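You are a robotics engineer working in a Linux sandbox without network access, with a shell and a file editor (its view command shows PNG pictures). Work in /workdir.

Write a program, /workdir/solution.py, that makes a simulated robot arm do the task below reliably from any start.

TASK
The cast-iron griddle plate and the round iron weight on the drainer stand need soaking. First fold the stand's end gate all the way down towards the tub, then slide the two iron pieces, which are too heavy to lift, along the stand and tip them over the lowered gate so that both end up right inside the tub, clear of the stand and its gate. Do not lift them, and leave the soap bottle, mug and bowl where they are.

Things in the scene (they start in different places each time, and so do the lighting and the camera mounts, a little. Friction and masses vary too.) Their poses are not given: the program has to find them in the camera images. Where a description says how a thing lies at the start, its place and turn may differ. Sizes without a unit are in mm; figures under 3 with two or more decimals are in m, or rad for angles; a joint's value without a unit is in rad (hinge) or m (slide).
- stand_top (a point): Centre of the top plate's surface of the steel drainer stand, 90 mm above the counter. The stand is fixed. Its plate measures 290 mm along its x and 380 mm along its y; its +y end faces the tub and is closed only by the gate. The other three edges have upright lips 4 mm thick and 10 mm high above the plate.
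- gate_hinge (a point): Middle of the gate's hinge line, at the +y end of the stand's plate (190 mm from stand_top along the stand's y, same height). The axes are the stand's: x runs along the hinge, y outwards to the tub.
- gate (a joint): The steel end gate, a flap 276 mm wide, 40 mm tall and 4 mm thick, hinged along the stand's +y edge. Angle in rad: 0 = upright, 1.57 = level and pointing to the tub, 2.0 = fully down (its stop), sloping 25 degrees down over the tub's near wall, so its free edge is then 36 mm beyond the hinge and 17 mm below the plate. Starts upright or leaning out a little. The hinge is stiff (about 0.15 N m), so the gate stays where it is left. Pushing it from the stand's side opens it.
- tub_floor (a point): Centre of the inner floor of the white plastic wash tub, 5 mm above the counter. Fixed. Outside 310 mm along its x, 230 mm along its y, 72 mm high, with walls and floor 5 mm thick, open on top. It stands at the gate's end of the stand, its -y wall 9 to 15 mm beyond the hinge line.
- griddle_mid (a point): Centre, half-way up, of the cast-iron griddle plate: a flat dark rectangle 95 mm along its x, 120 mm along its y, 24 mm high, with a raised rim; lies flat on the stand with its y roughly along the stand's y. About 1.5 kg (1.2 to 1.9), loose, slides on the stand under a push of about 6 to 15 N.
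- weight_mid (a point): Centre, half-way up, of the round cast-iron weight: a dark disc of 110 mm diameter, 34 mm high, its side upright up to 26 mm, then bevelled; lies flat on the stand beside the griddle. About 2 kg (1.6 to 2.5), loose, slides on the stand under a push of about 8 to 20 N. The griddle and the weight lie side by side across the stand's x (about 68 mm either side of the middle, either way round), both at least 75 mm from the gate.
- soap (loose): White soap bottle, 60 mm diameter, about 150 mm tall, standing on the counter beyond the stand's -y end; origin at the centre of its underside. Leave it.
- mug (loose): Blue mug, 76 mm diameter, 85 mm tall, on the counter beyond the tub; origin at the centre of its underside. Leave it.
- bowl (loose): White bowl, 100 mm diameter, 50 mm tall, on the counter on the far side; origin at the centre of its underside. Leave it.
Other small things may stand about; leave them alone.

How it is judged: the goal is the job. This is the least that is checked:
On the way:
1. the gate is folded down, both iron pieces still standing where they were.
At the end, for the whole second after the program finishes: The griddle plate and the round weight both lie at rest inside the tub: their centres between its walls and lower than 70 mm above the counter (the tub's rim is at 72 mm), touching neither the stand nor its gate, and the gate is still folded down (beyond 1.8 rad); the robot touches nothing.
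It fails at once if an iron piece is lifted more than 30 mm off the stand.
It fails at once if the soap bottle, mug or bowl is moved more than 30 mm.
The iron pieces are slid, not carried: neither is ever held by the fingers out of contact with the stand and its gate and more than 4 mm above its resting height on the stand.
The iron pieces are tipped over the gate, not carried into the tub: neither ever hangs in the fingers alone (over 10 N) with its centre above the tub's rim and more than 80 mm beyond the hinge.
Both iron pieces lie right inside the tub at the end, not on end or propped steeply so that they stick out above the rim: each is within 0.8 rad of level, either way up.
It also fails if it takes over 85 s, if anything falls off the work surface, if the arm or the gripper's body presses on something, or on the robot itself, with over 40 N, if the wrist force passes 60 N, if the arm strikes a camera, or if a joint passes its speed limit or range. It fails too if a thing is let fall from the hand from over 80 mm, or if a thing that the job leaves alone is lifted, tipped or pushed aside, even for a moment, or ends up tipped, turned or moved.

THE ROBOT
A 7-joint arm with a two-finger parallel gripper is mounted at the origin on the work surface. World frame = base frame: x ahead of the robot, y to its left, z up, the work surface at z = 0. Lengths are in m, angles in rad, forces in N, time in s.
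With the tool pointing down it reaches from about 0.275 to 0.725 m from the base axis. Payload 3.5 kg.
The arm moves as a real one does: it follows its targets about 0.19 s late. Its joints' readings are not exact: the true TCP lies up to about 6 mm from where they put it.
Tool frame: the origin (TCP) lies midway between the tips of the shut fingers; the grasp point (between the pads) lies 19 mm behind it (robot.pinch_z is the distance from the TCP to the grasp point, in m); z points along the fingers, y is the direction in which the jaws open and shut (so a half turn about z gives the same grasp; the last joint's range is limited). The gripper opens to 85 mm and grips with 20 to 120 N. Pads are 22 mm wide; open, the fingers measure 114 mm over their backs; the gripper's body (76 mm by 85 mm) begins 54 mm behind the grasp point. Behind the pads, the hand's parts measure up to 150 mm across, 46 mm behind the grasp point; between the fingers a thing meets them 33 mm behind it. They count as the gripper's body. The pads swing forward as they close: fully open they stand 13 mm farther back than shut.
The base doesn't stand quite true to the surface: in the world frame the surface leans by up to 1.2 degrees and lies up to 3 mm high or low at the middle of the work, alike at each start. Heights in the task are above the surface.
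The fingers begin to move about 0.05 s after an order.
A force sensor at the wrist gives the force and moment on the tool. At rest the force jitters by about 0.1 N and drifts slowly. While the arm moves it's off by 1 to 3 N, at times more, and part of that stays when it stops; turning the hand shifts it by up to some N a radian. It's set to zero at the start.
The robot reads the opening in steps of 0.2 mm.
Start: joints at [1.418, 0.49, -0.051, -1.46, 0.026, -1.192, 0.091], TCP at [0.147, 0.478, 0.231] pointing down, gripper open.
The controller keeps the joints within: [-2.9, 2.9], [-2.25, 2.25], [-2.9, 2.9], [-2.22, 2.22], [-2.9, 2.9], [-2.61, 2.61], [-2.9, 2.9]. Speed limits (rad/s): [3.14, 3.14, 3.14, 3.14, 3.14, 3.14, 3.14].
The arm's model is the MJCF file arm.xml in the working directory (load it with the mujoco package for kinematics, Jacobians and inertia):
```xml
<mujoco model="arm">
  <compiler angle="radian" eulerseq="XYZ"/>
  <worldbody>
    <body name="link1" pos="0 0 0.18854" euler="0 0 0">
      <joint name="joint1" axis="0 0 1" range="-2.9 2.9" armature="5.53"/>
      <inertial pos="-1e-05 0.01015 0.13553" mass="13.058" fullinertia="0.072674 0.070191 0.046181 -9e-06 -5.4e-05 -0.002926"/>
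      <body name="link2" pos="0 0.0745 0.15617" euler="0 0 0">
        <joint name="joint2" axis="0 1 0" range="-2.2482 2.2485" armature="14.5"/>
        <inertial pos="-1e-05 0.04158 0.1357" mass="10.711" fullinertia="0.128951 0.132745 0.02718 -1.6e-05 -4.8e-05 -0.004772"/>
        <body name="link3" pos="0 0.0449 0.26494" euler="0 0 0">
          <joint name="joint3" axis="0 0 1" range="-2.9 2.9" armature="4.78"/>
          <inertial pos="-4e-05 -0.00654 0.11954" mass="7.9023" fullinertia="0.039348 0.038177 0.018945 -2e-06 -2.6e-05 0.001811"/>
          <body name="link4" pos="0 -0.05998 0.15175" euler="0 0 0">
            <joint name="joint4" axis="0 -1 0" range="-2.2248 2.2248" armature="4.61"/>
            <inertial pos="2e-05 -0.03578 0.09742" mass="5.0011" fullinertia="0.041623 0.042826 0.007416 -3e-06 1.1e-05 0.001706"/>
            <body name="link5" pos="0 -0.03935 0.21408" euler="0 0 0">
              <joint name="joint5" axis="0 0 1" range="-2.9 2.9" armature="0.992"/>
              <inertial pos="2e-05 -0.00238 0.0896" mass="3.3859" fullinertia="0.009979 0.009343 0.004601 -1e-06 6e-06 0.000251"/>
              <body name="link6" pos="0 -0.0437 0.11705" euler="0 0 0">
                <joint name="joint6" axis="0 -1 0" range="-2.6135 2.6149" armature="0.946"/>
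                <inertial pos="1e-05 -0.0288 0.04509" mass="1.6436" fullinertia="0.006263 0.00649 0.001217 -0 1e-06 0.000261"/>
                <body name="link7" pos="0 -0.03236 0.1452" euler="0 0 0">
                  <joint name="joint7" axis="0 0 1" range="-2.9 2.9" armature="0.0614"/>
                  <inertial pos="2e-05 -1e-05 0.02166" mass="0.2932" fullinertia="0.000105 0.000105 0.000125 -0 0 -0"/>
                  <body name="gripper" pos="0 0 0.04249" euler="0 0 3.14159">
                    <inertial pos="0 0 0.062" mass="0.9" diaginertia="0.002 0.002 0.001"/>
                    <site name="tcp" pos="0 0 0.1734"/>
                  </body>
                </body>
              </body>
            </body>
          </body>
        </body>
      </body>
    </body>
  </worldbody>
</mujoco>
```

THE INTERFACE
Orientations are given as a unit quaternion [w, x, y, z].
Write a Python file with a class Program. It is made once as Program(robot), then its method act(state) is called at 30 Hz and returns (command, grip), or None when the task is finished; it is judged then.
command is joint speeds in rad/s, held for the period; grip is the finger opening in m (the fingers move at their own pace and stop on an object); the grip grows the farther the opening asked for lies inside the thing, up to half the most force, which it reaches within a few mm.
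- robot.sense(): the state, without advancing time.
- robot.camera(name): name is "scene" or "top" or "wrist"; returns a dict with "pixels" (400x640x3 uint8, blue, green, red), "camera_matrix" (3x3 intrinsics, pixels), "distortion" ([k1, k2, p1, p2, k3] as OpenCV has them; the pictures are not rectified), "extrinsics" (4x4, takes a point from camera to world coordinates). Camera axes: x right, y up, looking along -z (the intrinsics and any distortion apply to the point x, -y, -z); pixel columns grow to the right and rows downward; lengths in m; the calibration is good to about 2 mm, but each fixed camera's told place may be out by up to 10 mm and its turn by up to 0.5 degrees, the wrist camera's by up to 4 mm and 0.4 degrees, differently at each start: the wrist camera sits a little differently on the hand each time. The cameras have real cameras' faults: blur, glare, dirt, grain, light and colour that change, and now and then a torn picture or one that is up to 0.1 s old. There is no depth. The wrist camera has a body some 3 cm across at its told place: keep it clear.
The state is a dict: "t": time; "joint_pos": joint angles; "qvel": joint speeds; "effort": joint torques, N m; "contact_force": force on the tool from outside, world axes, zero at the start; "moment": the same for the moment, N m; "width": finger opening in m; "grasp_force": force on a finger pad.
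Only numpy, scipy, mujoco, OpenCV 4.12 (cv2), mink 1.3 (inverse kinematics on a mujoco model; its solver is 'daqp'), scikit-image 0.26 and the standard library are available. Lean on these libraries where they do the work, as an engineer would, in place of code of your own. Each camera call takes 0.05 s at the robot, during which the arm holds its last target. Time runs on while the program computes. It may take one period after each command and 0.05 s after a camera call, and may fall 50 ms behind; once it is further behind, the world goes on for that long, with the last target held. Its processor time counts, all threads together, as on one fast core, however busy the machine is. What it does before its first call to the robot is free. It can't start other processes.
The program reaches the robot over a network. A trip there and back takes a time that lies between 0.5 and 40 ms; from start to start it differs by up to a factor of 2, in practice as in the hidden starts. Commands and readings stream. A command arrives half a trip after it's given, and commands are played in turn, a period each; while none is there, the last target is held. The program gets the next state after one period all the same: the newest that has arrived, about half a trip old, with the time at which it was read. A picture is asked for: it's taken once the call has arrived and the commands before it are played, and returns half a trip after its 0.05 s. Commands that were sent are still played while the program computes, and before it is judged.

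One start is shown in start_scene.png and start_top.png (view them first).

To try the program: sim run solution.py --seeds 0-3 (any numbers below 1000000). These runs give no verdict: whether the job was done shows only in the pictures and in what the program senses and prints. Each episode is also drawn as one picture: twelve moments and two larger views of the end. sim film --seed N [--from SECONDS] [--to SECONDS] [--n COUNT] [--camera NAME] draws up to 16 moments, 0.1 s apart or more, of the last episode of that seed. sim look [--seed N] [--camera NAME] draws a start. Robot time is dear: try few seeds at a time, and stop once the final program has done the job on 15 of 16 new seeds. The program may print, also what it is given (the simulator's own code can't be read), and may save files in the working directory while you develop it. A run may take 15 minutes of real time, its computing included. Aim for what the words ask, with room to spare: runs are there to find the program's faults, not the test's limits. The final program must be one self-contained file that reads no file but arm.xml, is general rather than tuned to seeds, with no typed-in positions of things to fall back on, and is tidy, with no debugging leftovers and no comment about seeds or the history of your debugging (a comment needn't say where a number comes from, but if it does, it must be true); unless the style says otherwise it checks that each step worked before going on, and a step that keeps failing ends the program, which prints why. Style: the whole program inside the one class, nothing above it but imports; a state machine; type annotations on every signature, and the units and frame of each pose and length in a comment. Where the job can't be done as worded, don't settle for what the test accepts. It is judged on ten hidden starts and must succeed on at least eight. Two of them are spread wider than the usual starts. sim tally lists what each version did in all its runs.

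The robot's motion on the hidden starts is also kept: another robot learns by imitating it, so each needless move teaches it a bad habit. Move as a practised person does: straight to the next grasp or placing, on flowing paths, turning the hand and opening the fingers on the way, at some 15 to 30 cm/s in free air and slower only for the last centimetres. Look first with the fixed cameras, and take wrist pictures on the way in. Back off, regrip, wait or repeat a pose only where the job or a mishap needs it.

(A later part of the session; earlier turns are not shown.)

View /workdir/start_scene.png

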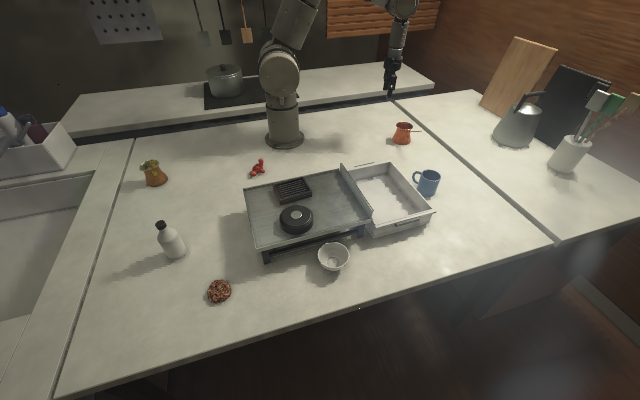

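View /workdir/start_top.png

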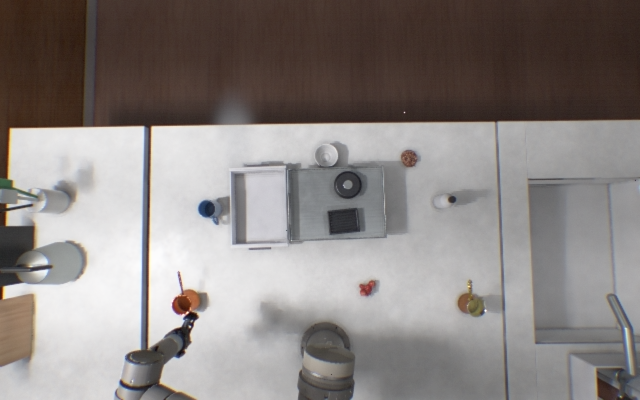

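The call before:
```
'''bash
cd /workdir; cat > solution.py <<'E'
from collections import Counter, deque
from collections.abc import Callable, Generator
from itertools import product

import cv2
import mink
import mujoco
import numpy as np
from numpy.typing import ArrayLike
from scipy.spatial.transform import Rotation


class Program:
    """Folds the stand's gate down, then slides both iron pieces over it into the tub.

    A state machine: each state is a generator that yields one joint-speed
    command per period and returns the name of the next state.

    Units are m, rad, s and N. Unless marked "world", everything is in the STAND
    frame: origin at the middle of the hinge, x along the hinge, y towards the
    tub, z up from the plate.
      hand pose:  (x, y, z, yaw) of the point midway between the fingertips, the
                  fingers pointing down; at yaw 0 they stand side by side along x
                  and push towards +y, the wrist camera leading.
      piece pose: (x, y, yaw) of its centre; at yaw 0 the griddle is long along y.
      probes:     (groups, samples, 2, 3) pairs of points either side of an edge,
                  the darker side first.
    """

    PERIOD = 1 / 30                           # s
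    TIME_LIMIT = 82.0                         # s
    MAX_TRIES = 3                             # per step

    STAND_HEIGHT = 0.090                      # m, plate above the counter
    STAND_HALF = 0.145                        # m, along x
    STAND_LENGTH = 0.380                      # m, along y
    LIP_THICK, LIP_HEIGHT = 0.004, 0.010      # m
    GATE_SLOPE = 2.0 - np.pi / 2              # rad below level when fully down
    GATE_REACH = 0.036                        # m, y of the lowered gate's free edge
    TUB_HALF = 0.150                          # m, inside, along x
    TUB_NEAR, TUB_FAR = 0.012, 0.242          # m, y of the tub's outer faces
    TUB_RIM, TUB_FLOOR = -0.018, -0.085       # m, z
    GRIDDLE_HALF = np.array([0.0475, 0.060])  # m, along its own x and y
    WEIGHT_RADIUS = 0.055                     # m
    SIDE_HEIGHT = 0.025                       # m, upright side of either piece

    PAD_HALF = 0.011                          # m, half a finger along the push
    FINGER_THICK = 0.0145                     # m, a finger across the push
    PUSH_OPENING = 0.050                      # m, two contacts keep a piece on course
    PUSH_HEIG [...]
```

View /workdir/t.png

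```text
0 True [0.61, 0.56] 0.006 0.2 [('weight', [-0.07, 0.055], 0.5, 0.015), ('griddle', [0.07, 0.06], 0.7, 0.002)]
1 True [0.54, 0.45] -0.006 0.19 [('weight', [0.05, 0.055], 0.8, 0.014), ('griddle', [-0.08, 0.048], 0.7, 0.002)]
2 True [0.6, 0.5] 0.001 0.19 [('weight', [-0.07, 0.055], 0.0, 0.014), ('griddle', [0.07, 0.06], 2.6, 0.002)]
3 True [0.64, 0.53] -0.017 0.2 [('griddle', [0.06, 0.048], 0.1, 0.014), ('weight', [-0.07, 0.055], 0.0, 0.003)]
4 True [0.59, 0.55] 0.004 0.18 [('weight', [0.07, 0.055], 0.0, 0.014), ('griddle', [-0.07, 0.048], 0.1, 0.002)]
5 True [0.59, 0.51] -0.01 0.18 [('griddle', [0.06, 0.048], 0.1, 0.014), ('weight', [-0.07, 0.055], 0.0, 0.003)]
6 True [0.67, 0.58] 0.014 0.2 [('griddle', [0.07, 0.061], 7.0, 0.015), ('weight', [-0.06, 0.055], 0.5, 0.003)]
7 True [0.58, 0.57] 0.01 0.2 [('griddle', [-0.06, 0.048], 0.1, 0.015), ('weight', [0.07, 0.055], 0.1, 0.003)]
8 True [0.63, 0.6] 0.007 0.2 [('weight', [-0.06, 0.055], 0.2, 0.014), ('griddle', [0.08, 0.048], 0.2, 0.002)]
9 True [0.62, 0.58] -0.012 0.19 [('griddle', [0.06, 0.048], 0.5, 0.014), ('weight', [-0.07, 0.055], 0.0, 0.003)]
10 True [0.59, 0.51] 0.002 0.19 [('griddle', [-0.06, 0.048], 0.0, 0.015), ('weight', [0.07, 0.055], 0.0, 0.004)]
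11 True [0.5, 0.51] -0.008 0.21 [('griddle', [-0.07, 0.048], 0.1, 0.014), ('weight', [0.06, 0.055], 0.2, 0.003)]
12 True [0.57, 0.59] -0.001 0.2 [('griddle', [-0.07, 0.048], 0.1, 0.016), ('weight', [0.07, 0.055], 0.0, 0.004)]
13 True [0.58, 0.56] -0.02 0.2 [('griddle', [-0.08, 0.048], 0.6, 0.014), ('weight', [0.05, 0.055], 0.2, 0.003)]
14 True [0.6, 0.55] 0.003 0.2 [('weight', [0.07, 0.055], 0.0, 0.013), ('griddle', [-0.06, 0.048], 0.2, 0.002)]
15 True [0.65, 0.61] -0.001 0.2 [('griddle', [-0.07, 0.048], 0.2, 0.015), ('weight', [0.07, 0.055], 0.0, 0.003)]
16 True [0.62, 0.53] 0.003 0.21 [('weight', [0.07, 0.055], 0.6, 0.015), ('griddle', [-0.06, 0.048], 1.0, 0.002)]
17 True [0.58, 0.55] 0.013 0.2 [('weight', [-0.06, 0.055], 1.1, 0.015), ('griddle', [0.07, 0.048], 0.8, 0.002)]
18 True [0.59, 0.59] 0.002 0.2 [('weight', [0.06, 0.055], 0.1, 0.015), ('griddle', [-0.07, 0.048], 1.6, 0.002)]
19 True [0.58, 0.53] -0.004 0.19 [('griddle', [-0.07, 0.048], 0.1, 0.015), ('weight', [0.07, 0.055], 0.1, 0.003)]
20 True [0.61, 0.55] -0.002 0.2 [('weight', [-0.06, 0.055], 0.1, 0.015), ('griddle', [0.07, 0.048], 0.1, 0.002)]
21 True [0.65, 0.54] 0.009 0.19 [('weight', [-0.06, 0.055], 0.1, 0.014), ('griddle', [0.07, 0.048], 0.1, 0.002)]
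22 True [0.57, 0.44] -0.008 0.19 [('griddle', [-0.07, 0.048], 0.2, 0.014), ('weight', [0.06, 0.055], 0.2, 0.003)]
23 True [0.6, 0.56] 0.02 0.19 [('griddle', [-0.06, 0.048], 0.1, 0.014), ('weight', [0.07, 0.055], 0.1, 0.003)]
24 True [0.66, 0.61] 0.003 0.2 [('weight', [-0.07, 0.055], 0.1, 0.015), ('griddle', [0.07, 0.048], 0.8, 0.002)]
25 True [0.59, 0.49] -0.017 0.2 [('griddle', [0.05, 0.06], 0.8, 0.015), ('weight', [-0.07, 0.055], 0.4, 0.003)]
26 True [0.58, 0.53] -0.018 0.2 [('weight', [0.05, 0.055], 0.2, 0.014), ('griddle', [-0.08, 0.048], 0.5, 0.002)]
27 True [0.6, 0.58] 0.011 0.22 [('weight', [0.06, 0.055], 0.3, 0.015), ('griddle', [-0.07, 0.048], 1.1, 0.002)]
28 True [0.61, 0.57] 0.002 0.21 [('griddle', [0.05, 0.048], 1.2, 0.015), ('weight', [-0.07, 0.055], 1.3, 0.003)]
29 True [0.55, 0.54] -0.007 0.21 [('weight', [0.07, 0.055], 0.9, 0.015), ('griddle', [-0.07, 0.06], 1.3, 0.002)]
30 True [0.64, 0.61] 0.004 0.22 [('griddle', [0.07, 0.048], 0.1, 0.016), ('weight', [-0.07, 0.055], 1.4, 0.004)]
31 True [0.56, 0.54] 0.005 0.18 [('griddle', [-0.06, 0.048], 0.8, 0.015), ('weight', [0.07, 0.055], 0.0, 0.003)]
32 True [0.53, 0.46] 0.006 0.19 [('griddle', [0.07, 0.048], 0.0, 0.016), ('weight', [-0.06, 0.055], 0.2, 0.003)]
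33 True [0.62, 0.51] 0.021 0.19 [('griddle', [-0.06, 0.048], 0.2, 0.015), ('weight', [0.07, 0.055], 0.0, 0.003)]
34 True [0.62, 0.53] 0.012 0.2 [('weight', [-0.06, 0.055], 0.2, 0.015), ('griddle', [0.07, 0.048], 2.4, 0.002)]
35 True [0.5, 0.53] -0.012 0.21 [('weight', [-0.06, 0.055], 0.2, 0.015), ('griddle', [0.07, 0.048], 2.2, 0.002)]
True [-0.00168158  0.00650447 -0.0081487 ] 0.014496710999999607
True [-0.00266773  0.01032753 -0.00230294] 0.006927785000000242
```

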